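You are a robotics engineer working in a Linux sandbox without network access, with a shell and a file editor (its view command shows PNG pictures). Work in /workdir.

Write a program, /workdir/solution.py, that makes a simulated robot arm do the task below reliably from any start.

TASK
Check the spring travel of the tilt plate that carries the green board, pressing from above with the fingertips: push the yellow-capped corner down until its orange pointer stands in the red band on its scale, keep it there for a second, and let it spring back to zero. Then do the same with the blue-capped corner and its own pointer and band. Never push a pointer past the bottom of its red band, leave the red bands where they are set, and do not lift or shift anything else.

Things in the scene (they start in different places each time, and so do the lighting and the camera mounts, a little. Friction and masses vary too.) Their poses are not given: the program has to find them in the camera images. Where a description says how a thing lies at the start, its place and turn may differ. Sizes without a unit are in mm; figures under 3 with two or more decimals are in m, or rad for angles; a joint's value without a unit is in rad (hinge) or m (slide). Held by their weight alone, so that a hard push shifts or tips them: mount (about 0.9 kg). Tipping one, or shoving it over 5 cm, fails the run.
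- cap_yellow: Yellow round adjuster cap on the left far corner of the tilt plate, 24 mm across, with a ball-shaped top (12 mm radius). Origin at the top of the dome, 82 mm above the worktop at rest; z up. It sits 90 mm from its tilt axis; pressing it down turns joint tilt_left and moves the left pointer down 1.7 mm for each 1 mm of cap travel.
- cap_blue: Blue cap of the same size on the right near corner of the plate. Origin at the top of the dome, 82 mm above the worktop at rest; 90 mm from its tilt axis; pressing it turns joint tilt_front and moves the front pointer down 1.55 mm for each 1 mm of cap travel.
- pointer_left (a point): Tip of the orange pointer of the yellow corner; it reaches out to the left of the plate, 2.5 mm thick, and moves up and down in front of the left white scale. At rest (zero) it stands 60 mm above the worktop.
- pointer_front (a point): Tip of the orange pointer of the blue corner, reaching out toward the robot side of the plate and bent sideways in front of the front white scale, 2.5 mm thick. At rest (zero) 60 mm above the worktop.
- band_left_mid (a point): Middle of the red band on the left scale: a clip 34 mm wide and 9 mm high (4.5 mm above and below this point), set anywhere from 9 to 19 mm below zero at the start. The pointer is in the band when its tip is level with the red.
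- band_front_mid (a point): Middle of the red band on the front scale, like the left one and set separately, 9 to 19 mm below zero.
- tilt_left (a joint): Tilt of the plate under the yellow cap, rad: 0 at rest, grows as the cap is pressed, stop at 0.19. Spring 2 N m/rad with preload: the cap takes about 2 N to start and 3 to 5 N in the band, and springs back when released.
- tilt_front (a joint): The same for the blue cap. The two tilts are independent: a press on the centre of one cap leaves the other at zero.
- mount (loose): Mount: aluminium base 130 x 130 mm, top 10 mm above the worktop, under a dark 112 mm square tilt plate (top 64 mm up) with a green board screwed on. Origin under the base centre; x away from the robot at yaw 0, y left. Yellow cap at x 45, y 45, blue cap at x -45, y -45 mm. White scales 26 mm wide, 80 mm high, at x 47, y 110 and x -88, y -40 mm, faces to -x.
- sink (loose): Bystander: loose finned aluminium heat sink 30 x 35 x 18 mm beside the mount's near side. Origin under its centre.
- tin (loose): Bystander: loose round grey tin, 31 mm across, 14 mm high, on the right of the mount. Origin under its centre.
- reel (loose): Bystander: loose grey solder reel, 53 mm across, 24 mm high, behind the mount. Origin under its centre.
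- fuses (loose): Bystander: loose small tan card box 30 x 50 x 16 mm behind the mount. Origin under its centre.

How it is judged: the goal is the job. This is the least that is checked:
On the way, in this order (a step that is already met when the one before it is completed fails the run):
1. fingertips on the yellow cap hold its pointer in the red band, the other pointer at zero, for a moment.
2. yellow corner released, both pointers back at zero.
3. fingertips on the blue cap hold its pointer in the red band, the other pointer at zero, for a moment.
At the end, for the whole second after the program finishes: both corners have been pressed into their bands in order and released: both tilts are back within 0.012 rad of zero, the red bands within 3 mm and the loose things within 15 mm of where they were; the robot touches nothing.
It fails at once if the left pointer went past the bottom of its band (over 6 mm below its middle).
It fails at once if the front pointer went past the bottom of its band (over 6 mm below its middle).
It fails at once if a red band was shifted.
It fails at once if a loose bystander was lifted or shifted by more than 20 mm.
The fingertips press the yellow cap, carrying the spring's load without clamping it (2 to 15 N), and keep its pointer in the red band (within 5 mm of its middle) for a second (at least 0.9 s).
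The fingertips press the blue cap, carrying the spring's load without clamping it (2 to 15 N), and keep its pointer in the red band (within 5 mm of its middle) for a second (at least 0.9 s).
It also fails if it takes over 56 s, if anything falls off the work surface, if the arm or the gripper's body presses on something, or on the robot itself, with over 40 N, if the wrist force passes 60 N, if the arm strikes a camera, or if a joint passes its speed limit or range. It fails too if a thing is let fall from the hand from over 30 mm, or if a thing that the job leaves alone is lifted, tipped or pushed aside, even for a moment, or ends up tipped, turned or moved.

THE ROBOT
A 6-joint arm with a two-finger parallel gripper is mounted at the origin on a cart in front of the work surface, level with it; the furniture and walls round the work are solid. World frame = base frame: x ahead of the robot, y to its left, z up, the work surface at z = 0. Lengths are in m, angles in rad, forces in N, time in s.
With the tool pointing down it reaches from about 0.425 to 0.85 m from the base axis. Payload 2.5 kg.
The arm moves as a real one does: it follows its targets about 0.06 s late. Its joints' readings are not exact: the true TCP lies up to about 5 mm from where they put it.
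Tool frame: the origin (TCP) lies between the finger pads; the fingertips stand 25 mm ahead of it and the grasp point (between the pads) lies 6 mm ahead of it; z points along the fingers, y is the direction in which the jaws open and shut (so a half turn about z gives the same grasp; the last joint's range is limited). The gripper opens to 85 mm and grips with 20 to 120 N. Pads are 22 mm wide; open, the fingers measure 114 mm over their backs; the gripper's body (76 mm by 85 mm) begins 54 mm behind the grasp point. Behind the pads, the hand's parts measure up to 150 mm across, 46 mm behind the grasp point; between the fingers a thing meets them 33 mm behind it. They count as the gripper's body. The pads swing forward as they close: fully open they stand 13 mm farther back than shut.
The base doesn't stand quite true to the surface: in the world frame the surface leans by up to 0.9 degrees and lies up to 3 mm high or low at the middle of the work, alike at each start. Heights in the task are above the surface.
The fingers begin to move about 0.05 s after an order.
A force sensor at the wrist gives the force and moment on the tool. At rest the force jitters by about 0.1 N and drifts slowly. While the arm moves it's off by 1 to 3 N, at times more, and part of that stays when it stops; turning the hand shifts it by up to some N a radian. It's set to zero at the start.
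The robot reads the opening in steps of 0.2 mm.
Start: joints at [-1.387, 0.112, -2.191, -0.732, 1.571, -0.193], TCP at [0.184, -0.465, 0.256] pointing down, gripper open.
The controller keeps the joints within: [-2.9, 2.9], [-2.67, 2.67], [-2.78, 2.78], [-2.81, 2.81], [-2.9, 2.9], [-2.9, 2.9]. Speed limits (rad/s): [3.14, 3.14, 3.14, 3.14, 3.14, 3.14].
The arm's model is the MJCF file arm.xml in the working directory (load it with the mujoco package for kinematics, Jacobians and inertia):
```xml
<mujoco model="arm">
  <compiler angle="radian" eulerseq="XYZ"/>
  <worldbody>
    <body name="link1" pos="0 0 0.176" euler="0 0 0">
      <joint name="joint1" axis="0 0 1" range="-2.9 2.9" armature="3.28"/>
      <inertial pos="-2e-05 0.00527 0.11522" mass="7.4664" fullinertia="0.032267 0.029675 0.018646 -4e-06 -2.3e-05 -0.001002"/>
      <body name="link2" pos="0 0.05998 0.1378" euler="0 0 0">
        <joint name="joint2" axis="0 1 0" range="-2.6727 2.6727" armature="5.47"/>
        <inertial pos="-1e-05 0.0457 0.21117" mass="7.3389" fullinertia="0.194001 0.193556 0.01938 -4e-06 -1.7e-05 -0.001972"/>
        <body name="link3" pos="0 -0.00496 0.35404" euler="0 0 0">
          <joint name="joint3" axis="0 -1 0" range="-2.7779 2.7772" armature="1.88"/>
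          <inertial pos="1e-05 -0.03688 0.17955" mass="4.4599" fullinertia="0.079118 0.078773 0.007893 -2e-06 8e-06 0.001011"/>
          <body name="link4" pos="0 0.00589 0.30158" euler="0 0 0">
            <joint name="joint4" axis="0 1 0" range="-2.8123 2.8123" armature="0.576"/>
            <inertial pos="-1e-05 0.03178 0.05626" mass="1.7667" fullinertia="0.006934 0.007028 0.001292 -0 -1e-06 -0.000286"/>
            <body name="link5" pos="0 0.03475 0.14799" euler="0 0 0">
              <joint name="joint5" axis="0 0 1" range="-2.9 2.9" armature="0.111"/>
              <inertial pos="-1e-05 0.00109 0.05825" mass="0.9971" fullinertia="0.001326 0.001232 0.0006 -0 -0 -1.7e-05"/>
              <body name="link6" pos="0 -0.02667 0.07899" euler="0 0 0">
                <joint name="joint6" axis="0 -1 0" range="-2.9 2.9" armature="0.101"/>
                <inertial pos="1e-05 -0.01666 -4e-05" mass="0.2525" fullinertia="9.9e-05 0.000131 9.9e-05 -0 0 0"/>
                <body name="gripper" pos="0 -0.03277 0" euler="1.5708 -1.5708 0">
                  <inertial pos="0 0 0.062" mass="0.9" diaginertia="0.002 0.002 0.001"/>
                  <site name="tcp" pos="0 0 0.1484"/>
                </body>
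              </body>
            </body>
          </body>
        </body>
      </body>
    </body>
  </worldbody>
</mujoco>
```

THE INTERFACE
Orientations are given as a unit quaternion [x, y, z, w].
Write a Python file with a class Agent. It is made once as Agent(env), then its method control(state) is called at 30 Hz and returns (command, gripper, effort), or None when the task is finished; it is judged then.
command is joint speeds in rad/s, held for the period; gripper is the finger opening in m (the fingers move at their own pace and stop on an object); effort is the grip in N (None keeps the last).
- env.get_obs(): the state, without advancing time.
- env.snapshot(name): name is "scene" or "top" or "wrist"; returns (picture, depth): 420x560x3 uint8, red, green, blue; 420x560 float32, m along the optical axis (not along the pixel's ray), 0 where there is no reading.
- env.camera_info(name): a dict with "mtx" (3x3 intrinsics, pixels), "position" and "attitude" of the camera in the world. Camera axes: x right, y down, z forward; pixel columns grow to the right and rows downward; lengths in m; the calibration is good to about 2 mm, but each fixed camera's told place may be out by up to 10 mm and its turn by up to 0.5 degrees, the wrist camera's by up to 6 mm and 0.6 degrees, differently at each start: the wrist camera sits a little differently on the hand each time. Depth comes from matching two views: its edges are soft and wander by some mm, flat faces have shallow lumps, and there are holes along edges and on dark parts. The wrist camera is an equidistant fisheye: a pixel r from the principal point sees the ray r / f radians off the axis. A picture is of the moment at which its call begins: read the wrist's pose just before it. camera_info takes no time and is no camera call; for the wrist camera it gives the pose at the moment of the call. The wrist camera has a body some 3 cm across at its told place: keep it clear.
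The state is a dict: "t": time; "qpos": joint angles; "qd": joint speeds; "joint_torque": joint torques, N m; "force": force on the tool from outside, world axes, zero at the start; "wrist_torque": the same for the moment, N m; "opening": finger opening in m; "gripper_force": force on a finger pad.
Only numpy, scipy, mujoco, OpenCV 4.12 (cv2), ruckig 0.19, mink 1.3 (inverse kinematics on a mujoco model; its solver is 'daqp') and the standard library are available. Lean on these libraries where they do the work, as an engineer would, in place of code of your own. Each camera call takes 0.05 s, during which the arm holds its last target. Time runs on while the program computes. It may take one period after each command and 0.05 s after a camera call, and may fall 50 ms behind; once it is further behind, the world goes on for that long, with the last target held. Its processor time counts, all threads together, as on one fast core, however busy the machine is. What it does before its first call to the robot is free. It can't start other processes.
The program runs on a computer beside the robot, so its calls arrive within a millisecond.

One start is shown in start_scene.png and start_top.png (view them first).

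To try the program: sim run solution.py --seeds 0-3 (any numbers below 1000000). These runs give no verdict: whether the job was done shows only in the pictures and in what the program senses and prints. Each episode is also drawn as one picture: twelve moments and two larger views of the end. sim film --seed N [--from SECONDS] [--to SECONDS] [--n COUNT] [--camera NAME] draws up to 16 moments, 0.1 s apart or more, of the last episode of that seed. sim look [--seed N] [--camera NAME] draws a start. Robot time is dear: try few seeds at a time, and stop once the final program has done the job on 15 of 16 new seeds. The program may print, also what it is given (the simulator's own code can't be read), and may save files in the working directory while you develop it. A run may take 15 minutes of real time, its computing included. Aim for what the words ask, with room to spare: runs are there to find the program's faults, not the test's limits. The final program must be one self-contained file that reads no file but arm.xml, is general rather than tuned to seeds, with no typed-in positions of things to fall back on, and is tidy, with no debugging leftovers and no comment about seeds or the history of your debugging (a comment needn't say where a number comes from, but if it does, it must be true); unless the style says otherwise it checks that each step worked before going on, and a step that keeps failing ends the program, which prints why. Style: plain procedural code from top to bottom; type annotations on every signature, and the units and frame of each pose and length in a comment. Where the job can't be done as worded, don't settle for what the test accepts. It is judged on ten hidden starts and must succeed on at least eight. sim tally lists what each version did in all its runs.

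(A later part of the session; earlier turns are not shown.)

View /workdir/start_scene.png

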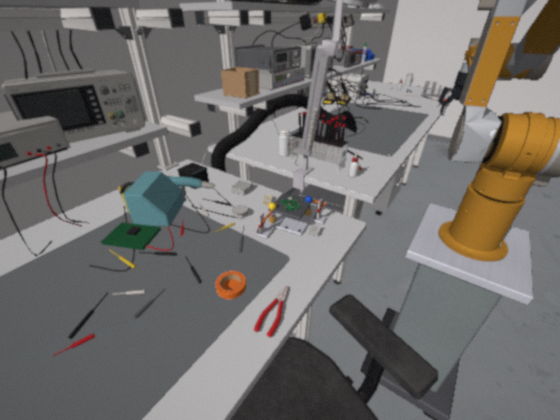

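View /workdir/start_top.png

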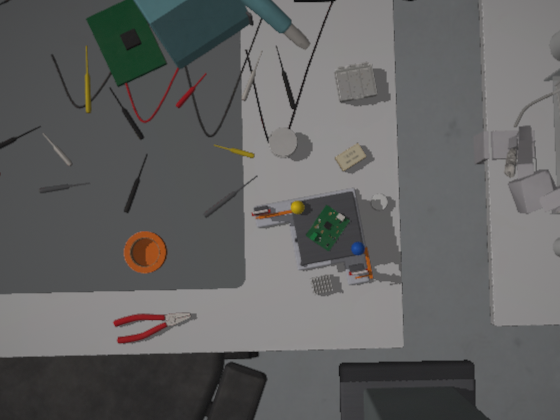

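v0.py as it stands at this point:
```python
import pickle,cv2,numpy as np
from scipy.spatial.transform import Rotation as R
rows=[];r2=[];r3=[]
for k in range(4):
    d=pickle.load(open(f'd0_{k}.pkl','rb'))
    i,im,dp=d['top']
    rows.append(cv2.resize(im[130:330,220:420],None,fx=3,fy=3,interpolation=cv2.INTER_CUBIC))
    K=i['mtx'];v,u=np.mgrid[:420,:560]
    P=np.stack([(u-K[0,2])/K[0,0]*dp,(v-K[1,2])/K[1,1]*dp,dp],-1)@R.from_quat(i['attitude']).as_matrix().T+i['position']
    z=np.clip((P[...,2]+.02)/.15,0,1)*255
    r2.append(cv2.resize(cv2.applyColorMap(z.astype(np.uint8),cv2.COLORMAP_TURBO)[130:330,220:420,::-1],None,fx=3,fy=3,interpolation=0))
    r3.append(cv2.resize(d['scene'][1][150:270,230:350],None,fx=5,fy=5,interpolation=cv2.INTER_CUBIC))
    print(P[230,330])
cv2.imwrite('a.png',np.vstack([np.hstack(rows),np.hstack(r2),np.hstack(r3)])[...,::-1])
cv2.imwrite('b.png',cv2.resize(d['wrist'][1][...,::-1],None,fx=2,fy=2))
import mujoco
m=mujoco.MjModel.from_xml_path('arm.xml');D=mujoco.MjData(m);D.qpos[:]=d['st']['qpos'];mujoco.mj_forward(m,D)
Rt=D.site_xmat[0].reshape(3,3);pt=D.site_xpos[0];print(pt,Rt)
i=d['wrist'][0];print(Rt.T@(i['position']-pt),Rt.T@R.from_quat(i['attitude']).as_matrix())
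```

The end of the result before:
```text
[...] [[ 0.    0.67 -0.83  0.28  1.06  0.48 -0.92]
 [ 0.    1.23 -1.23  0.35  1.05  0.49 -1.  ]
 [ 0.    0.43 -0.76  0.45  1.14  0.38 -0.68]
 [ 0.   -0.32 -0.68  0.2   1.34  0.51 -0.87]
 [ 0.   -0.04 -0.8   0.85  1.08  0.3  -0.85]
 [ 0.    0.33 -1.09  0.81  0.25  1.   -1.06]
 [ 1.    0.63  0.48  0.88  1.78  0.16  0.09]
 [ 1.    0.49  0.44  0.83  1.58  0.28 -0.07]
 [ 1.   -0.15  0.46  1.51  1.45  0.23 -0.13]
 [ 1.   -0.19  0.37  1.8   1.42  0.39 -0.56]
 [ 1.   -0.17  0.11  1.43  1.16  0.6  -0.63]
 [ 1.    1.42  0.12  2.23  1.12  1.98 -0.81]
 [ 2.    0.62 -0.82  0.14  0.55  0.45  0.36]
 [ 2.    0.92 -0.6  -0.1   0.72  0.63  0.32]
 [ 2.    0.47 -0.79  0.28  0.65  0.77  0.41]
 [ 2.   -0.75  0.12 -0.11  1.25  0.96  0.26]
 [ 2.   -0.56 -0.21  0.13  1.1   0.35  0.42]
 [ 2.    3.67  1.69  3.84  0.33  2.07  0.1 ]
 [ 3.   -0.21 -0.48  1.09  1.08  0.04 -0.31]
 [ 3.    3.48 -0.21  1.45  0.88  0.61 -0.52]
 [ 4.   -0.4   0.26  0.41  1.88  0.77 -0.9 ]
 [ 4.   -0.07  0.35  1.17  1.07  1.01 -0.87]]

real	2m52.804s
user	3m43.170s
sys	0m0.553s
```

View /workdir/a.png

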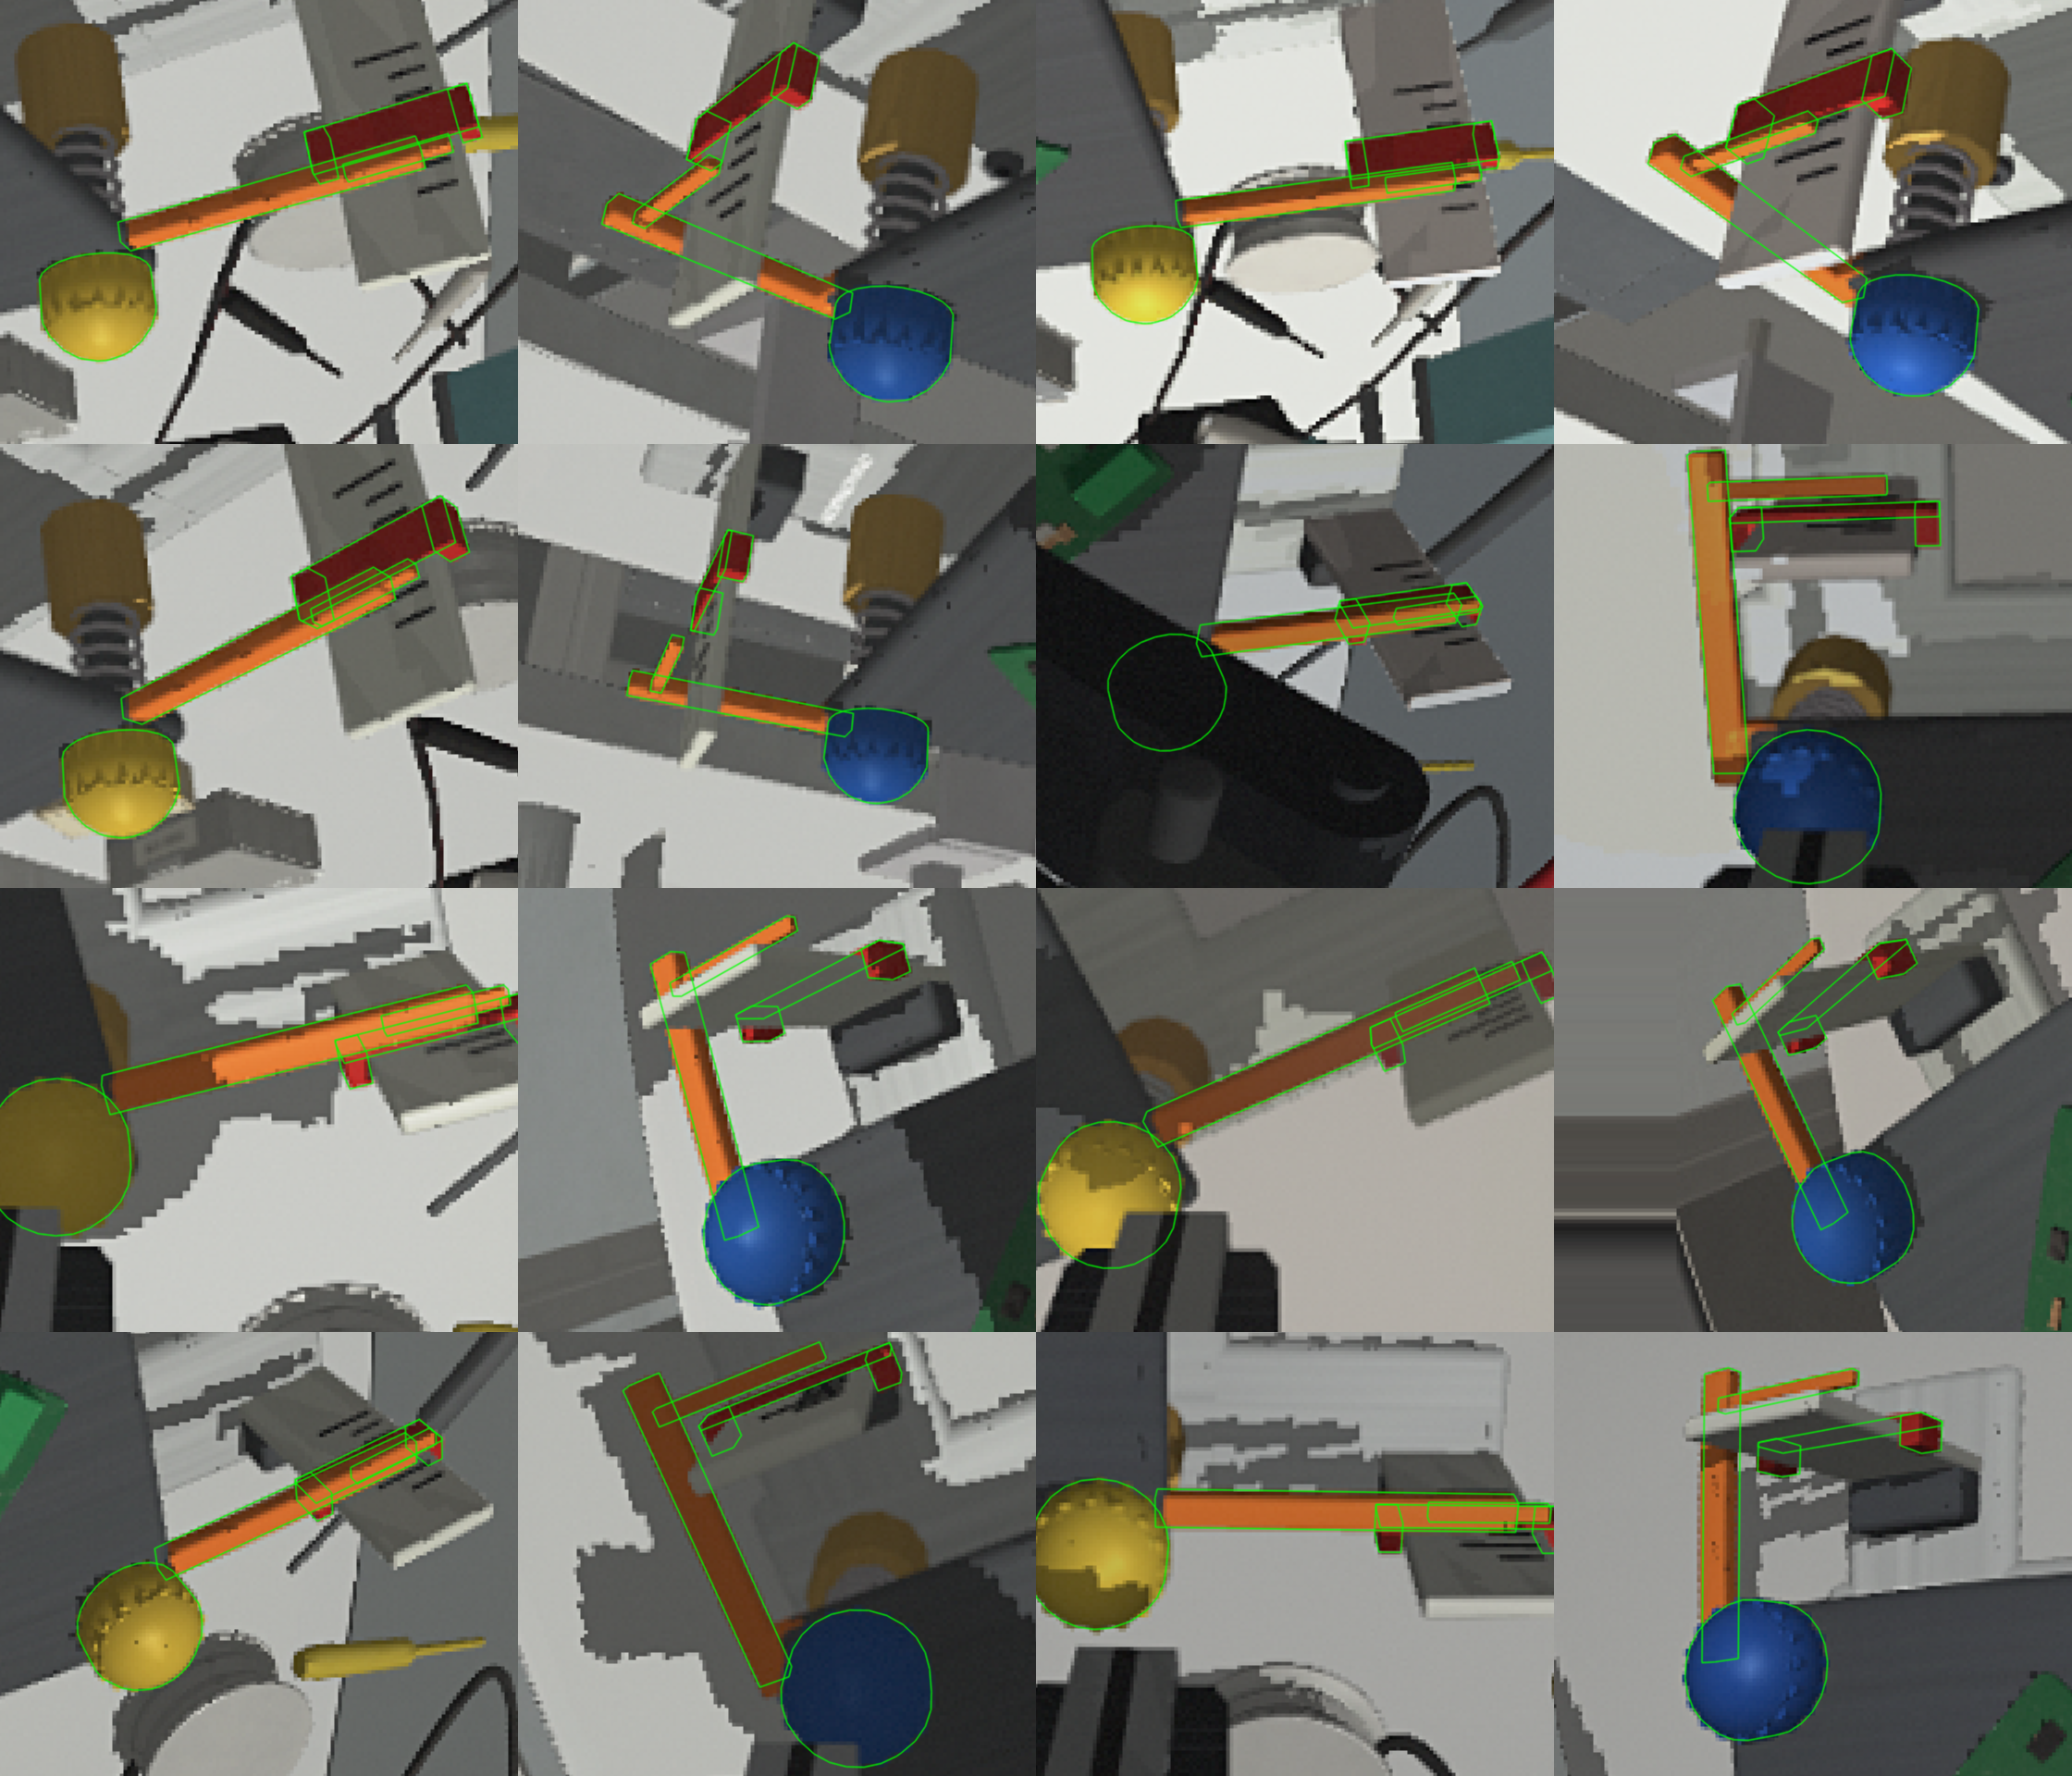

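```bash
cd /workdir; cat > solution.py <<'E'
"""Check the spring travel of the tilt plate: press each cap until its pointer is in the band.

The top camera finds the mount. The wrist camera reads both bands from a low angle by fitting
the outlines of caps, pointers and bands. Each cap is then touched by force, pressed while the
same fit reads the pointer, held, released and checked.

Lengths are in m, angles in rad, forces in N and times in s unless a comment says otherwise.
A pose is a 4x4 matrix. Frames:
  world   the arm's base, z up
  tool    at the TCP, z along the fingers, x toward the wrist camera
  camera  x right, y down, z forward
  mount   under the centre of the mount's base, x away from the robot, y left, z up
Pairs are ordered (yellow corner, blue corner).
"""
import itertools
from typing import Any, Generator, NamedTuple, Optional

import cv2
import mink
import mujoco
import numpy as np
import ruckig
from scipy.optimize import least_squares
from scipy.spatial.transform import Rotation

Command = tuple[np.ndarray, float, float]  # joint speeds (rad/s), opening (m), grip (N)
Steps = Generator[Command, None, Any]

# The arm.
MODEL = mujoco.MjModel.from_xml_path("arm.xml")
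PERIOD = 1 / 30  # s
SERVO_LAG = 0.06  # s
SERVO_GAIN = 3.0  # 1/s
JOINT_SPEED = 1.2  # rad/s
JOINT_ACCELERATION = 2.5  # rad/s^2
RAMP_TIME = 0.2  # s, shortest rise to full speed
GRIP = 60.0  # N, keeps the fingers shut
FOLDED = np.array([-0.35, -2.5, -0.58, np.pi / 2])  # rad, joints 2 to 5: hand high and drawn in
TIP_EDGE = np.array([0.011, 0.0, 0.025])  # m, tool frame: camera-side edge of the shut fingertips

# The mount.
NAMES = ("yellow", "blue")
CAP_TOPS = np.array([[0.045, 0.045, 0.082], [-0.045, -0.045, 0.082]])  # m, mount frame, at rest
CAP_RADIUS = 0.012  # m
CAP_LEVER = 0.090  # m from the tilt axis
POINTER_LEVERS = CAP_LEVER * np.array([1.7, 1.55])  # m from the tilt axis
POINTER_ZERO = 0.060  # m, mount frame z
PIVOT = np.array([0.045, -0.045, 0.060])  # m, mount frame: where the tilt axes cross
TILT_AXES = np.array([[-1.0, 0.0, 0.0], [0.0, -1.0, 0.0]])  # mount frame
SCALES = np.array([[0.047, 0.110], [-0.088, -0.040]])  # m, mount frame x and y of the faces
BAND_DROPS = np.arange(0.0075, 0.0206, 0.0005)  # m below zero, the settings searched
# Pointer arm and tip as boxes: (x range, y range, z range) in mm, mount frame, at rest.
POINTER_BOXES = (
    (((37.9, 43.1), (54, 115), (58, 62.2)), ((39.2, 41.8), (100, 121), (58.75, 61.25))),
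    (((-100.8, -48), (-61.4, -56.2), (58.1, 62.3)), ((-95.8, -93.2), (-59, -31), (58.75, 61.25))),
)
# Band front and side lugs as boxes: ranges in mm, mount axes, from its middle on the scale's face.
BAND_BOXES = (
    ((-0.9, -0.1), (-17, 17), (-4.5, 4.5)),
    ((-0.9, 4.6), (13, 17), (-4.5, 4.5)),
    ((-0.9, 4.6), (-17, -13), (-4.5, 4.5)),
)
HUES = {"red": (172, 5), "orange": (6, 17), "yellow": (21, 35), "blue": (100, 120)}  # OpenCV hue
PART_COLOURS = ("yellow", "blue", "orange", "orange", "red", "red")  # caps, pointers, bands

# Low views of both scales from the left: camera bearing from the mount, counted from the mount's
# bearing from the robot (rad), level distance (m), world height (m), tool lean from upright (rad).
SURVEY_VIEWS = ((2.05, 0.235, 0.185, 0.82), (1.90, 0.225, 0.170, 0.86), (1.97, 0.260, 0.200, 0.82))

# How far a fit may stray from its guess: mount shift (m) and turn (rad), mount frame,
# tilts (rad), band drops (m). Zero holds the value fixed.
FREE_POSE = np.repeat([0.01, 0.01, 0.0, 0.0], [3, 3, 2, 2])
FREE_BANDS = np.repeat([0.01, 0.01, 0.0, 0.005], [3, 3, 2, 2])
FREE_TILTS = np.repeat([0.0001, 0.0005, 0.05, 0.0], [3, 3, 2, 2])

# The press.
HAND_BEARING = 2.5  # rad from the cap's bearing to tool x: the camera faces the scales
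CLEAR_HEIGHT = 0.035  # m, fingertips above a cap while travelling
HOVER_HEIGHT = 0.005  # m, fingertips above a cap before and after a press
TOUCH_SPEED = 0.005  # m/s
PRESS_SPEED = 0.010  # m/s
TOUCH_FORCE = 1.3  # N
PRESS_FORCES = (2.0, 9.0)  # N, range allowed while holding
BUMP_FORCE = 12.0  # N, stops a free move
AIM_TOLERANCE = 0.0007  # m, pointer from the band's middle when the hold begins
HOLD_TOLERANCE = 0.0025  # m, pointer from the band's middle during the hold
ZERO_TOLERANCE = 0.012  # rad of tilt
HOLD_TIME = 1.2  # s
ATTEMPTS = 3
LAST_PRESS_START = 44.0  # s, leaves time to finish a press


class StepFailed(Exception):
    """A step did not work; the message says why."""


class View(NamedTuple):
    camera: np.ndarray  # pose, world frame, m
    mtx: np.ndarray  # intrinsics, pixels
    picture: np.ndarray  # RGB
    depth: np.ndarray  # m along the optical axis


class Mount(NamedTuple):
    pose: np.ndarray  # world frame, m
    tilts: np.ndarray  # rad
    bands: np.ndarray  # m, middle of each band below zero


# ---------------------------------------------------------------- geometry

def make_pose(rotation: Rotation, position: np.ndarray) -> np.ndarray:
    """Pose from a rotation and a position (m), both in the same frame."""
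    pose = np.eye(4)
    pose[:3, :3] = rotation.as_matrix()
    pose[:3, 3] = position
    return pose


def transform(pose: np.ndarray, points: np.ndarray) -> np.ndarray:
    """Carry points (m) from a pose's own frame into the frame that the pose is given in."""
    return points @ pose[:3, :3].T + pose[:3, 3]


def bearing(point: np.ndarray) -> float:
    """Direction (rad) of a world vector (m) about the world's z axis."""
    return float(np.arctan2(point[1], point[0]))


def hand_rotation(heading: float, lean: float) -> Rotation:
    """World turn of a downward tool, x toward heading (rad), fingers leant (rad) away from it."""
    return Rotation.from_euler("ZYX", [heading, lean, np.pi])


def box_corners(ranges: tuple) -> np.ndarray:
    """Corners (m) of a box given by three ranges (mm), in the frame of the ranges."""
    return np.array(list(itertools.product(*ranges))) / 1000


def cap_points() -> np.ndarray:
    """Points (m, mount axes, from the top of the dome) on a cap's skirt and dome."""
    rings = [(0.0114, -0.0174)]  # m: radius and height of the skirt's lower rim
    rings += [(CAP_RADIUS * np.cos(rise), CAP_RADIUS * (np.sin(rise) - 1))
              for rise in np.radians([15, 30, 45, 60, 75, 89])]
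    turns = np.linspace(0, 2 * np.pi, 24, endpoint=False)  # rad
    return np.array([[r * np.cos(a), r * np.sin(a), z] for r, z in rings for a in turns])


# Convex pieces (m, mount frame, plate at rest, bands at zero) of the parts in PART_COLOURS.
PARTS = (
    [[cap_points() + top] for top in CAP_TOPS]
    + [[box_corners(box) for box in boxes] for boxes in POINTER_BOXES]
    + [[box_corners(box) + [*scale, POINTER_ZERO] for box in BAND_BOXES] for scale in SCALES]
)


def part_poses(mount: Mount) -> list[np.ndarray]:
    """World pose (m) that puts each of PARTS in its place."""
    tilt = Rotation.from_rotvec(mount.tilts @ TILT_AXES)
    plate = mount.pose @ make_pose(tilt, PIVOT - tilt.apply(PIVOT))
    bands = [mount.pose @ make_pose(Rotation.identity(), np.array([0, 0, -drop]))
             for drop in mount.bands]
    return [plate] * 4 + bands


# ---------------------------------------------------------------- motion

def tool_pose(joints: np.ndarray) -> np.ndarray:
    """World pose (m) of the tool at the given joint angles (rad)."""
    return mink.Configuration(MODEL, joints).get_transform_frame_to_world("tcp", "site").as_matrix()


def solve_joints(pose: np.ndarray, start: np.ndarray) -> np.ndarray:
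    """Joint angles (rad) near start that put the tool at a world pose (m)."""
    arm = mink.Configuration(MODEL, start)
    task = mink.FrameTask("tcp", "site", position_cost=1.0, orientation_cost=0.3, lm_damping=0.1)
    task.set_target(mink.SE3.from_matrix(pose))
    for _ in range(100):
        if np.linalg.norm(task.compute_error(arm)) < 1e-6:
            return arm.q
        arm.integrate_inplace(mink.solve_ik(arm, [task], 1.0, "daqp", 1e-8), 1.0)
    raise StepFailed(f"the arm cannot reach {pose[:3, 3].round(3)} m")


def move_joints(env: Any, goal: np.ndarray, speed: float, force_limit: float,
                settle: float) -> Steps:
    """Go straight in joint space to goal (rad) at about speed (m/s), then servo for settle (s).

    Stops and returns False if the wrist force changes by more than force_limit (N).
    """
    before = env.get_obs()
    start = before["qpos"]
    turn = max(np.abs(goal - start).max(), 1e-4)  # rad
    length = max(np.linalg.norm((tool_pose(goal) - tool_pose(start))[:3, 3]), 1e-4)  # m
    rate = min(JOINT_SPEED / turn, speed / length)  # share of the way per s
    acceleration = min(JOINT_ACCELERATION / turn, rate / RAMP_TIME)
    limits = ruckig.InputParameter(1)
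    limits.current_position, limits.target_position = [0.0], [1.0]
    limits.max_velocity, limits.max_acceleration = [rate], [acceleration]
    limits.max_jerk = [acceleration / RAMP_TIME]
    profile = ruckig.Trajectory(1)
    ruckig.Ruckig(1).calculate(limits, profile)

    for t in np.arange(0.0, profile.duration + settle, PERIOD):
        state = env.get_obs()
        if np.linalg.norm(state["force"] - before["force"]) > force_limit:
            return False
        due, now, soon = (start + (goal - start) * profile.at_time(moment)[0][0] for moment
                          in np.clip([t - SERVO_LAG, t, t + PERIOD], 0.0, profile.duration))
        yield (soon - now) / PERIOD + SERVO_GAIN * (due - state["qpos"]), 0.0, GRIP
    return True


def move_tool(env: Any, pose: np.ndarray, speed: float, force_limit: float = BUMP_FORCE,
              settle: float = 0.4) -> Steps:
    """Take the tool to a world pose (m); meeting force_limit (N) on the way is a failure."""
    goal = solve_joints(pose, env.get_obs()["qpos"])
    if not (yield from move_joints(env, goal, speed, force_limit, settle)):
        raise StepFailed(f"the hand met over {force_limit:.0f} N on its way")


def mean_force(env: Any, duration: float) -> Steps:
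    """Stand still for duration (s) and return the mean upward force on the tool (N, world z)."""
    forces = []
    for _ in range(round(duration / PERIOD)):
        yield np.zeros(6), 0.0, GRIP
        forces.append(env.get_obs()["force"][2])
    return float(np.mean(forces))


# ---------------------------------------------------------------- vision

def take_view(env: Any, name: str) -> View:
    """Picture and depth from a camera, with its world pose (m)."""
    info = env.camera_info(name)
    camera = make_pose(Rotation.from_quat(info["attitude"]), info["position"])
    return View(camera, info["mtx"], *env.snapshot(name))


def colour_masks(view: View) -> dict[str, np.ndarray]:
    """For each of HUES, the pixels of that colour."""
    hue, saturation, value = cv2.split(cv2.cvtColor(view.picture, cv2.COLOR_RGB2HSV).astype(np.int16))
    vivid = (saturation > 110) & (value > 30)
    return {name: vivid & ((hue - low) % 180 <= (high - low) % 180)
            for name, (low, high) in HUES.items()}


def pixels_of(mask: np.ndarray) -> np.ndarray:
    """(column, row) of each pixel of a mask."""
    return np.argwhere(mask)[:, ::-1]


def wrist_rays(view: View, pixels: np.ndarray) -> np.ndarray:
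    """Camera-frame rays, scaled to z = 1, through (column, row) pixels of the fisheye."""
    angles = (pixels - view.mtx[:2, 2]) / view.mtx[0, 0]  # rad
    off_axis = np.linalg.norm(angles, axis=1, keepdims=True) + 1e-9  # rad
    return np.column_stack([angles * np.tan(off_axis) / off_axis, np.ones(len(pixels))])


def edge_rays(view: View) -> dict[str, np.ndarray]:
    """For each colour, rays (camera frame) along its edges; not where a pointer covers a band."""
    masks = colour_masks(view)
    beside_pointer = cv2.dilate(masks["orange"].astype(np.uint8), np.ones((3, 3))) > 0
    rays = {}
    for name, mask in masks.items():
        usable = ~beside_pointer if name == "red" else np.ones_like(mask)
        across = (mask[:, 1:] != mask[:, :-1]) & usable[:, 1:] & usable[:, :-1]
        down = (mask[1:] != mask[:-1]) & usable[1:] & usable[:-1]
        pixels = np.vstack([pixels_of(across) + [0.5, 0], pixels_of(down) + [0, 0.5]])
        rays[name] = wrist_rays(view, pixels)
    return rays


def outline_distances(view: View, part: int, pose: np.ndarray, rays: np.ndarray) -> np.ndarray:
    """How far (pixels) rays pass outside the outline of one of PARTS at a world pose (m)."""
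    in_camera = np.linalg.solve(view.camera, pose)  # pose, camera frame, m
    distances = []
    for piece in PARTS[part]:
        points = transform(in_camera, piece)
        flat = points[:, :2] / points[:, 2:]
        hull = flat[cv2.convexHull(flat.astype(np.float32), returnPoints=False)[:, 0]]
        normals = (np.roll(hull, -1, axis=0) - hull)[:, ::-1] * [1, -1]
        normals /= np.linalg.norm(normals, axis=1, keepdims=True)
        distances.append((rays[:, :2] @ normals.T - (normals * hull).sum(axis=1)).max(axis=1))
    return np.min(distances, axis=0) * view.mtx[0, 0] / np.linalg.norm(rays, axis=1) ** 1.5


def match_edges(view: View, edges: dict[str, np.ndarray], mount: Mount,
                reach: float) -> list[np.ndarray]:
    """For each of PARTS, the edge rays of its colour within reach (pixels) of its outline."""
    return [edges[colour][np.abs(outline_distances(view, part, pose, edges[colour])) < reach]
            for part, (colour, pose) in enumerate(zip(PART_COLOURS, part_poses(mount)))]


def fit_mount(view: View, guess: Mount, freedom: np.ndarray, reaches: tuple[float, ...],
              needed: tuple[int, ...], parts: int = len(PARTS)) -> Mount:
    """Fit the outlines of the first parts of PARTS to a wrist view, once per reach (pixels).

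    Fails unless each part listed in needed ends up lying on edges of its colour.
    """
    edges = edge_rays(view)
    free = freedom > 0

    def vary(amounts: np.ndarray) -> Mount:
        change = np.zeros(len(freedom))
        change[free] = amounts * freedom[free]
        shift = make_pose(Rotation.from_rotvec(change[3:6]), change[:3])  # mount frame, m
        return Mount(guess.pose @ shift, guess.tilts + change[6:8], guess.bands + change[8:])

    def misfit(amounts: np.ndarray, matches: list[np.ndarray], scale: float) -> np.ndarray:
        poses = part_poses(vary(amounts))
        gaps = np.concatenate([outline_distances(view, part, poses[part], matches[part])
                               for part in range(parts)])  # pixels
        # A Cauchy loss on the edges alone: edges of whatever hides a part count for little.
        return np.append(np.sign(gaps) * scale * np.sqrt(np.log1p((gaps / scale) ** 2)), amounts)

    amounts = np.zeros(free.sum())
    for reach in reaches:
        matches = match_edges(view, edges, vary(amounts), reach)
        amounts = least_squares(misfit, amounts, args=(matches, reach / 3), method="lm",
                                ftol=1e-3, max_nfev=150).x
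    mount = vary(amounts)
    matches = match_edges(view, edges, mount, 0.8)
    for part in needed:
        if len(matches[part]) < 30:
            raise StepFailed(f"the wrist camera cannot make out a {PART_COLOURS[part]} part")
    return mount


def shift_onto_cap(view: View, mount: Mount, corner: int) -> Mount:
    """Move a rough mount pose (world, m) so that a cap lies where the wrist view's depth has it."""
    mask = colour_masks(view)[NAMES[corner]] & (view.depth > 0)
    points = transform(view.camera, wrist_rays(view, pixels_of(mask)) * view.depth[mask, None])
    expected = transform(mount.pose, CAP_TOPS[corner] - [0, 0, CAP_RADIUS])  # m, world
    points = points[(np.linalg.norm(points - expected, axis=1) < 0.045)
                    & (points[:, 2] > expected[2] - 0.02)]
    if len(points) < 100:
        raise StepFailed(f"the wrist camera does not see the {NAMES[corner]} cap")
    surface = np.median(points, axis=0)  # m, world
    sight = surface - view.camera[:3, 3]
    centre = surface + 0.7 * CAP_RADIUS * sight / np.linalg.norm(sight)  # m, world
    return mount._replace(pose=make_pose(Rotation.identity(), centre - expected) @ mount.pose)


def search_bands(view: View, mount: Mount) -> np.ndarray:
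    """Rough drops (m) of both bands: the settings whose outlines hold the most red pixels."""
    red = wrist_rays(view, pixels_of(colour_masks(view)["red"]))
    counts = []
    for drop in BAND_DROPS:
        poses = part_poses(mount._replace(bands=np.full(2, drop)))
        counts.append([(outline_distances(view, part, poses[part], red) < 0).sum()
                       for part in (4, 5)])
    return BAND_DROPS[np.argmax(counts, axis=0)]


def cap_candidates(view: View, mask: np.ndarray) -> list[np.ndarray]:
    """World centres (m) of the blobs in a top-camera mask that have a cap's size and height."""
    count, labels, stats, centroids = cv2.connectedComponentsWithStats(mask.astype(np.uint8))
    height = CAP_TOPS[0, 2] - CAP_RADIUS  # m, world z
    centres = []
    for label in 1 + np.flatnonzero(stats[1:count, cv2.CC_STAT_AREA] > 40):
        depths = view.depth[(labels == label) & (view.depth > 0)]  # m
        ray = view.camera[:3, :3] @ np.linalg.solve(view.mtx, [*centroids[label], 1.0])
        reach = (height - view.camera[2, 3]) / ray[2]  # m along the optical axis
        width = stats[label, 2:4].max() * reach / view.mtx[0, 0]  # m
        if len(depths) and abs(np.median(depths) - reach) < 0.04 and width < 4 * CAP_RADIUS:
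            centres.append(view.camera[:3, 3] + reach * ray)
    return centres


# ---------------------------------------------------------------- the steps of the job

def find_mount(env: Any) -> Mount:
    """Rough world pose (m) of the mount from its two caps in the top camera."""
    diagonal = CAP_TOPS[0] - CAP_TOPS[1]  # m, mount frame
    for _ in range(ATTEMPTS):
        view = take_view(env, "top")
        masks = colour_masks(view)
        for yellow, blue in itertools.product(*(cap_candidates(view, masks[n]) for n in NAMES)):
            if abs(np.linalg.norm(yellow - blue) - np.linalg.norm(diagonal)) < 0.01:
                yaw = Rotation.from_euler("z", bearing(yellow - blue) - bearing(diagonal))
                pose = make_pose(yaw, (yellow + blue) / 2 * [1, 1, 0])
                return Mount(pose, np.zeros(2), np.full(2, BAND_DROPS.mean()))
    raise StepFailed("the top camera does not see both caps")


def swing_to_mount(env: Any, mount: Mount) -> Steps:
    """Fold the arm and turn it toward the mount, inside whatever stands on the benches."""
    for base, wrist in ((env.get_obs()["qpos"][0], -1.0), (bearing(mount.pose[:3, 3]), -1.7)):
        goal = np.array([base, *FOLDED, wrist])  # rad
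        if not (yield from move_joints(env, goal, 0.5, BUMP_FORCE, 0.1)):
            raise StepFailed("the hand met something while swinging to the mount")


def find_fingertips(env: Any) -> np.ndarray:
    """Middle of the shut fingertips (m, tool frame) as the wrist camera sees it.

    Aiming this point at a cap seen by the same camera cancels the camera's mounting error.
    """
    for _ in range(ATTEMPTS):
        tool = tool_pose(env.get_obs()["qpos"])  # world, m
        view = take_view(env, "wrist")
        camera = np.linalg.solve(tool, view.camera)  # pose, tool frame, m
        mask = (view.depth > 0) & (view.depth < 0.2)
        pixels = pixels_of(mask)
        points = transform(camera, wrist_rays(view, pixels) * view.depth[mask, None])  # tool, m
        pixels = pixels[(np.abs(points - TIP_EDGE) < [0.009, 0.02, 0.02]).all(axis=1)]
        wide_rows = np.flatnonzero(np.bincount(pixels[:, 1]) >= 18)
        if len(wide_rows) < 10:
            continue
        # The pads' rubber shows as a dark seam between the two fingers.
        rows = slice(wide_rows[0] + 3, wide_rows[0] + 8)
        middle = round(pixels[pixels[:, 1] == wide_rows[0] + 5, 0].mean())
        columns = np.arange(middle - 9, middle + 10)
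        shade = view.picture[rows, columns].mean(axis=(0, 2))
        seam = columns[shade <= (shade.min() + np.percentile(shade, 75)) / 2]
        depths = view.depth[rows, columns]  # m
        ray = wrist_rays(view, np.array([[seam.mean(), wide_rows[0] + 5]]))[0]
        pad = transform(camera, ray * np.median(depths[depths > 0]))  # m, tool frame
        # The end of the pad is where its topmost row of pixels meets the plane of its side.
        sight = camera[:3, :3] @ wrist_rays(view, np.array([[seam.mean(), wide_rows[0]]]))[0]
        end = camera[2, 3] + sight[2] * (pad[0] - camera[0, 3]) / sight[0]  # m, tool z
        edge = np.array([pad[0], pad[1], end])  # m, tool frame
        if np.linalg.norm(edge - TIP_EDGE) < 0.014 and env.get_obs()["opening"] < 0.002:
            return edge - [TIP_EDGE[0], 0, 0]
    raise StepFailed("the wrist camera does not see the shut fingertips")


def read_bands(env: Any, mount: Mount) -> Steps:
    """Look at both scales from low views until two readings agree; return the refined mount."""
    centre = mount.pose[:3, 3]  # m, world
    camera = transform(np.linalg.inv(tool_pose(env.get_obs()["qpos"])),
                       env.camera_info("wrist")["position"])  # m, tool frame
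    readings = []
    reason = "the views disagree"
    for angle, distance, height, lean in SURVEY_VIEWS:
        heading = bearing(centre) + angle  # rad, world
        eye = centre + [distance * np.cos(heading), distance * np.sin(heading), height]  # m, world
        rotation = hand_rotation(heading, lean)
        yield from move_tool(env, make_pose(rotation, eye - rotation.apply(camera)), 0.3)
        view = take_view(env, "wrist")
        try:
            seen = fit_mount(view, shift_onto_cap(view, mount, 1), FREE_POSE, (10, 3),
                             needed=(0, 1, 2, 3), parts=4)
            seen = fit_mount(view, seen._replace(bands=search_bands(view, seen)), FREE_BANDS,
                             (3, 1.5), needed=(0, 1, 2, 3, 4, 5))
        except StepFailed as failure:
            reason = str(failure)
            continue
        for bands in readings:
            if np.abs(bands - seen.bands).max() < 0.001:
                return seen._replace(bands=(bands + seen.bands) / 2)
        readings.append(seen.bands)
    raise StepFailed(f"could not read the bands: {reason}")


def over_cap(mount: Mount, corner: int, tips: np.ndarray, height: float) -> np.ndarray:
    """World pose (m) of the tool with tips (m, tool frame) height (m) above a cap at rest."""
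    top = transform(mount.pose, CAP_TOPS[corner])  # m, world
    rotation = hand_rotation(bearing(top) + HAND_BEARING, 0.0)
    return make_pose(rotation, top + [0, 0, height] - rotation.apply(tips))


def at_height(pose: np.ndarray, height: float) -> np.ndarray:
    """The same world pose (m) moved to a world z of height (m)."""
    moved = pose.copy()
    moved[2, 3] = height
    return moved


def tool_height(env: Any) -> float:
    """World z (m) of the TCP."""
    return float(tool_pose(env.get_obs()["qpos"])[2, 3])


def line_up(env: Any, mount: Mount, corner: int, tips: np.ndarray) -> Steps:
    """Bring tips (m, tool frame) just over the middle of a cap; return the mount as seen there."""
    needed = (corner, 2 + corner)
    yield from move_tool(env, over_cap(mount, corner, tips, CLEAR_HEIGHT), 0.25, settle=0.3)
    view = take_view(env, "wrist")
    mount = fit_mount(view, shift_onto_cap(view, mount, corner), FREE_POSE, (8, 3), needed)
    for _ in range(ATTEMPTS):
        yield from move_tool(env, over_cap(mount, corner, tips, HOVER_HEIGHT), 0.06)
        mount = fit_mount(take_view(env, "wrist"), mount, FREE_POSE, (4, 1.5), needed)
        miss = over_cap(mount, corner, tips, HOVER_HEIGHT) - tool_pose(env.get_obs()["qpos"])
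        if np.linalg.norm(miss[:2, 3]) < 0.001:
            return mount
    raise StepFailed(f"the fingertips do not line up with the {NAMES[corner]} cap")


def read_tilts(env: Any, mount: Mount, corner: int, travel: float) -> np.ndarray:
    """Both tilts (rad) from the wrist camera, with one cap pressed by about travel (m)."""
    guess = mount._replace(tilts=np.eye(2)[corner] * np.arcsin(travel / CAP_LEVER))
    return fit_mount(take_view(env, "wrist"), guess, FREE_TILTS, (3, 1.5),
                     needed=(corner, 2 + corner)).tilts


def pointer_error(env: Any, mount: Mount, corner: int, touch_height: float) -> float:
    """How far (m) a pointer is below its band's middle; the tool touched at touch_height (m, world).

    The camera's reading must agree with the hand's travel, and the other pointer be at zero.
    """
    travel = touch_height - tool_height(env)  # m
    tilts = read_tilts(env, mount, corner, travel)
    drop = POINTER_LEVERS[corner] * np.sin(tilts[corner])  # m
    if abs(drop - travel * POINTER_LEVERS[corner] / CAP_LEVER) > HOLD_TOLERANCE:
        raise StepFailed(f"the {NAMES[corner]} corner's pointer does not follow the hand")
    if abs(tilts[1 - corner]) > ZERO_TOLERANCE:
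        raise StepFailed(f"the {NAMES[1 - corner]} corner's pointer has left zero")
    return float(drop - mount.bands[corner])


def press_and_hold(env: Any, mount: Mount, corner: int, hover: np.ndarray) -> Steps:
    """From the world pose hover (m), press a cap until its pointer is in the band and hold it."""
    unloaded = yield from mean_force(env, 0.2)  # N
    lowest = at_height(hover, hover[2, 3] - HOVER_HEIGHT - 0.005)  # world, m
    goal = solve_joints(lowest, env.get_obs()["qpos"])
    if (yield from move_joints(env, goal, TOUCH_SPEED, TOUCH_FORCE, 0.1)):
        raise StepFailed(f"the fingertips did not meet the {NAMES[corner]} cap")
    touch_height = tool_height(env)  # m, world

    # Stop short first, so that the pointer is read before it can come near the band's bottom.
    ratio = POINTER_LEVERS[corner] / CAP_LEVER
    height = touch_height - (mount.bands[corner] - 0.003) / ratio  # m, world
    for _ in range(2 + ATTEMPTS):
        yield from move_tool(env, at_height(hover, height), PRESS_SPEED, PRESS_FORCES[1])
        error = pointer_error(env, mount, corner, touch_height)  # m
        if abs(error) < AIM_TOLERANCE:
            break
        height = tool_height(env) + error / ratio
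    else:
        raise StepFailed(f"the {NAMES[corner]} corner's pointer does not settle in its band")

    began = env.get_obs()["t"]
    while env.get_obs()["t"] - began < HOLD_TIME:
        force = (yield from mean_force(env, 0.3)) - unloaded  # N
        error = pointer_error(env, mount, corner, touch_height)
        if abs(error) > HOLD_TOLERANCE or not PRESS_FORCES[0] < force < PRESS_FORCES[1]:
            raise StepFailed(f"hold lost: pointer {error * 1000:+.1f} mm off, {force:.1f} N")
    print(f"{NAMES[corner]}: held {env.get_obs()['t'] - began:.1f} s with {force:.1f} N, "
          f"pointer {error * 1000:+.1f} mm below the band's middle")


def release(env: Any, mount: Mount, corner: int, hover: np.ndarray) -> Steps:
    """Rise gently to the world pose hover (m) and check that both pointers are back at zero."""
    yield from move_tool(env, hover, 2 * PRESS_SPEED)
    for _ in range(ATTEMPTS):
        if np.abs(read_tilts(env, mount, corner, 0.0)).max() < ZERO_TOLERANCE:
            print(f"{NAMES[corner]}: released, both pointers back at zero")
            return
        yield from mean_force(env, 0.3)
    raise StepFailed(f"the {NAMES[corner]} corner did not spring back to zero")


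def lift_clear(env: Any) -> Steps:
    """Raise the hand straight up by CLEAR_HEIGHT."""
    pose = tool_pose(env.get_obs()["qpos"])  # world, m
    yield from move_tool(env, at_height(pose, pose[2, 3] + CLEAR_HEIGHT), 0.06, settle=0.1)


def check_corner(env: Any, mount: Mount, corner: int, tips: np.ndarray) -> Steps:
    """Press, hold and release one cap with tips (m, tool frame), trying again on a failure."""
    for _ in range(ATTEMPTS):
        if env.get_obs()["t"] > LAST_PRESS_START:
            break
        try:
            mount = yield from line_up(env, mount, corner, tips)
            hover = over_cap(mount, corner, tips, HOVER_HEIGHT)  # world, m
            yield from press_and_hold(env, mount, corner, hover)
            yield from release(env, mount, corner, hover)
        except StepFailed as failure:
            print(f"{NAMES[corner]}: attempt failed: {failure}")
            yield from lift_clear(env)
        else:
            yield from lift_clear(env)
            return
    raise StepFailed(f"the {NAMES[corner]} corner could not be checked")


def run(env: Any) -> Steps:
    """The whole job, one command per control period."""
    try:
        mount = find_mount(env)
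        yield from swing_to_mount(env, mount)
        tips = find_fingertips(env)  # m, tool frame
        mount = yield from read_bands(env, mount)
        print(f"bands: left {mount.bands[0] * 1000:.1f} mm, "
              f"front {mount.bands[1] * 1000:.1f} mm below zero")
        for corner in range(2):
            yield from check_corner(env, mount, corner, tips)
        print("done: both corners checked")
    except StepFailed as failure:
        print(f"stopped: {failure}")
    yield from mean_force(env, 0.2)


class Agent:
    def __init__(self, env: Any) -> None:
        self.steps = run(env)

    def control(self, state: dict) -> Optional[Command]:
        return next(self.steps, None)
E
cat > off.py <<'E'
import pickle,time,numpy as np
from solution import *
class Env:
    def __init__(s,l): s.l=l
    def get_obs(s): return s.l[1]
    def camera_info(s,n): return s.l[2]
    def snapshot(s,n): return s.l[3:]
for k in range(4):
    d=pickle.load(open(f'd0_{k}.pkl','rb'));print(find_mount(Env((0,d['st'])+d['top'])).pose[:2,[0,3]].ravel().round(3))
for f in ('d1_0','d1_1','d2_0','d2_1','d2_2'):
    y,b,yaw,log=pickle.load(open(f+'.pkl','rb'));print(f)
    m=Mount(make_pose(Rotation.from_euler('z',yaw),(y+b)/2*[1,1,0]),np.zeros(2),np.full(2,.014))
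    for l in log:
        e=Env(l)
        try: print(' ',l[0],'tips',(find_fingertips(e)*1e3).round(1),end=' ')
        except StepFailed as x: print(x,end='')
        if f[1]=='2':
            t=time.process_time();view=take_view(e,'wrist')
            if l[0] in 'abc':
                s=fit_mount(view, shift_onto_cap(view, m, 1), FREE_POSE, (10, 3),needed=(0, 1, 2, 3), parts=4);b0=search_bands(view,s)
                s=fit_mount(view, s._replace(bands=b0), FREE_BANDS,(3, 1.5), needed=(0, 1, 2, 3, 4, 5));print(b0*1e3,(s.bands*1e3).round(2),end=' ');s0=s
            else:
                c=int(l[0]=='e');s=fit_mount(view, shift_onto_cap(view, s0, c), FREE_POSE, (8, 3), (c,2+c));s=fit_mount(view,s,FREE_POSE,(4,1.5),(c,2+c));print(read_tilts(e,s,c,.001).round(4),end=' ')
            print((transform(s.pose,CAP_TOPS)*1e3).round(1).ravel(),[len(x) for x in match_edges(view,edge_rays(view),s,.8)],round(time.process_time()-t,2),end='')
        print()
# clearance of joint-space paths
for c in((.45,.2),(.45,.29),(.55,.2),(.55,.29)):
  for yaw in(-.45,.45):
    m=Mount(make_pose(Rotation.from_euler('z',yaw),np.r_[c,0]),0,0);q=np.array([bearing(c),*FOLDED,-1.7]);o=[];tips=np.array([0,0,.025])
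    P=[]
    for a,d,h,l in SURVEY_VIEWS[:2]:
        hd=bearing(c)+a;r=hand_rotation(hd,l);P.append(make_pose(r,np.r_[c,0]+[d*np.cos(hd),d*np.sin(hd),h]-r.apply([.0837,.0152,-.1184])))
    for T in P+[over_cap(m,0,tips,.035),over_cap(m,1,tips,.035)]:
        g=solve_joints(T,q);o.append((round(float(min(transform(tool_pose(q+(g-q)*s),tips)[2] for s in np.linspace(0,1,30))),3),g[[2,3,5]].round(2).tolist()));q=g
    print(c,yaw,o)
E
OMP_NUM_THREADS=1 OPENBLAS_NUM_THREADS=1 python off.py
```

```text
[0.992 0.523 0.129 0.222]
[ 0.97   0.484 -0.245  0.25 ]
[0.934 0.478 0.357 0.226]
[ 0.981  0.528 -0.191  0.24 ]
d1_0
  fold tips [-0.2 -4.2 16.4] 
  a tips [-0.5 -4.4 17.9] 
  b tips [-0.5 -4.4 17.9] 
  c tips [-0.4 -4.3 17.7] 
  d tips [-0.7 -4.3 19.3] 
  e tips [-0.5 -4.2 18.9] 
d1_1
  fold tips [-2.8  0.7 20.2] 
  a tips [-2.6  0.7 19.9] 
  b tips [-2.9  0.7 20.4] 
  c tips [-2.7  0.7 20.1] 
  d tips [-2.7  0.7 20. ] 
  e tips [-2.6  0.6 21. ] 
d2_0
  a tips [ 2.3  0.  16.9] [ 9.5 19. ] [ 9.16 18.91] [557.9 278.3  81.8 479.4 178.1  81.3] [109, 108, 214, 161, 83, 97] 0.19
  b tips [ 2.2  0.  17.1] [ 9.5 19. ] [ 9.08 18.96] [558.3 278.6  81.4 479.7 178.4  80.9] [120, 126, 232, 181, 75, 117] 0.16
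  c tips [ 2.4  0.1 16.7] [ 9.  19.5] [ 9.07 18.9 ] [558.  279.4  82.  479.6 179.1  81.4] [114, 103, 240, 143, 107, 77] 0.15
  u tips [ 2.4  0.1 16.6] [ 0.0006 -0.0009] [557.7 276.5  85.5 479.2 176.3  85.1] [114, 124, 204, 203, 70, 52] 0.21
the wrist camera does not see the shut fingertips[ 0.0003 -0.0007] [557.9 277.2  85.7 479.4 177.   85.2] [122, 143, 274, 201, 72, 67] 0.24
the wrist camera does not see the shut fingertips[-0.0002  0.0001] [558.4 277.8  84.2 479.7 177.7  84.8] [141, 137, 217, 332, 22, 133] 0.21
d2_1
  a tips [ 5.8  1.3 22.5] [10.  11.5] [ 9.95 11.21] [545.4 301.3  75.9 447.4 220.2  74.5] [99, 115, 174, 169, 63, 93] 0.15
  b tips [ 5.7  1.3 22.8] [10.  11.5] [ 9.68 11.2 ] [545.7 301.7  75.7 447.6 220.6  74.6] [108, 133, 194, 191, 60, 97] 0.15
  c tips [ 5.8  1.3 22.6] [10. 11.] [ 9.76 10.97] [546.1 301.5  76.2 447.8 220.7  75.3] [108, 111, 207, 157, 77, 87] 0.2
  u tips [ 5.8  1.3 22.6] [-0.0003 -0.0007] [539.4 301.1  80.6 440.9 220.6  80.1] [111, 128, 174, 181, 41, 51] 0.18
  d tips [ 5.9  1.2 24.7] [-0.0003 -0.0006] [539.9 301.4  80.4 441.3 220.9  80.1] [105, 155, 224, 182, 46, 70] 0.23
  e tips [ 5.8  1.1 24.9] [-0.0002 -0.001 ] [540.7 301.1  79.5 442.  220.7  80.1] [0, 111, 173, 278, 46, 110] 0.28
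d2_2
  a tips [ 2.6 -0.  23.6] [12.  13.5] [11.9  13.51] [570.2 271.2  76.4 465.8 198.6  76.1] [100, 110, 174, 158, 81, 84] 0.15
  b tips [ 2.8 -0.1 22. ] [12.  13.5] [12.09 13.53] [571.1 271.5  76.2 466.6 198.8  75.9] [104, 125, 188, 172, 107, 96] 0.15
  c tips [ 2.7 -0.2 22.3] [12.  13.5] [12.01 13.29] [569.9 270.8  76.9 465.3 198.4  77. ] [104, 111, 200, 146, 113, 93] 0.15
  u tips [ 2.7 -0.2 22.3] [ 0.     -0.0006] [566.  272.2  77.8 461.3 199.9  77.8] [113, 118, 178, 183, 34, 52] 0.23
  d tips [ 2.8 -0.1 24.3] 
Traceback (most recent call last):
  File "/workdir/off.py", line 23, in <module>
    c=int(l[0]=='e');s=fit_mount(view, shift_onto_cap(view, s0, c), FREE_POSE, (8, 3), (c,2+c));s=fit_mount(view,s,FREE_POSE,(4,1.5),(c,2+c));print(read_tilts(e,s,c,.001).round(4),end=' ')
                       ~~~~~~~~~^^^^^^^^^^^^^^^^^^^^^^^^^^^^^^^^^^^^^^^^^^^^^^^^^^^^^^^^^^^^^^^
  File "/workdir/solution.py", line 326, in fit_mount
    raise StepFailed(f"the wrist camera cannot make out a {PART_COLOURS[part]} part")
solution.StepFailed: the wrist camera cannot make out a yellow part
```

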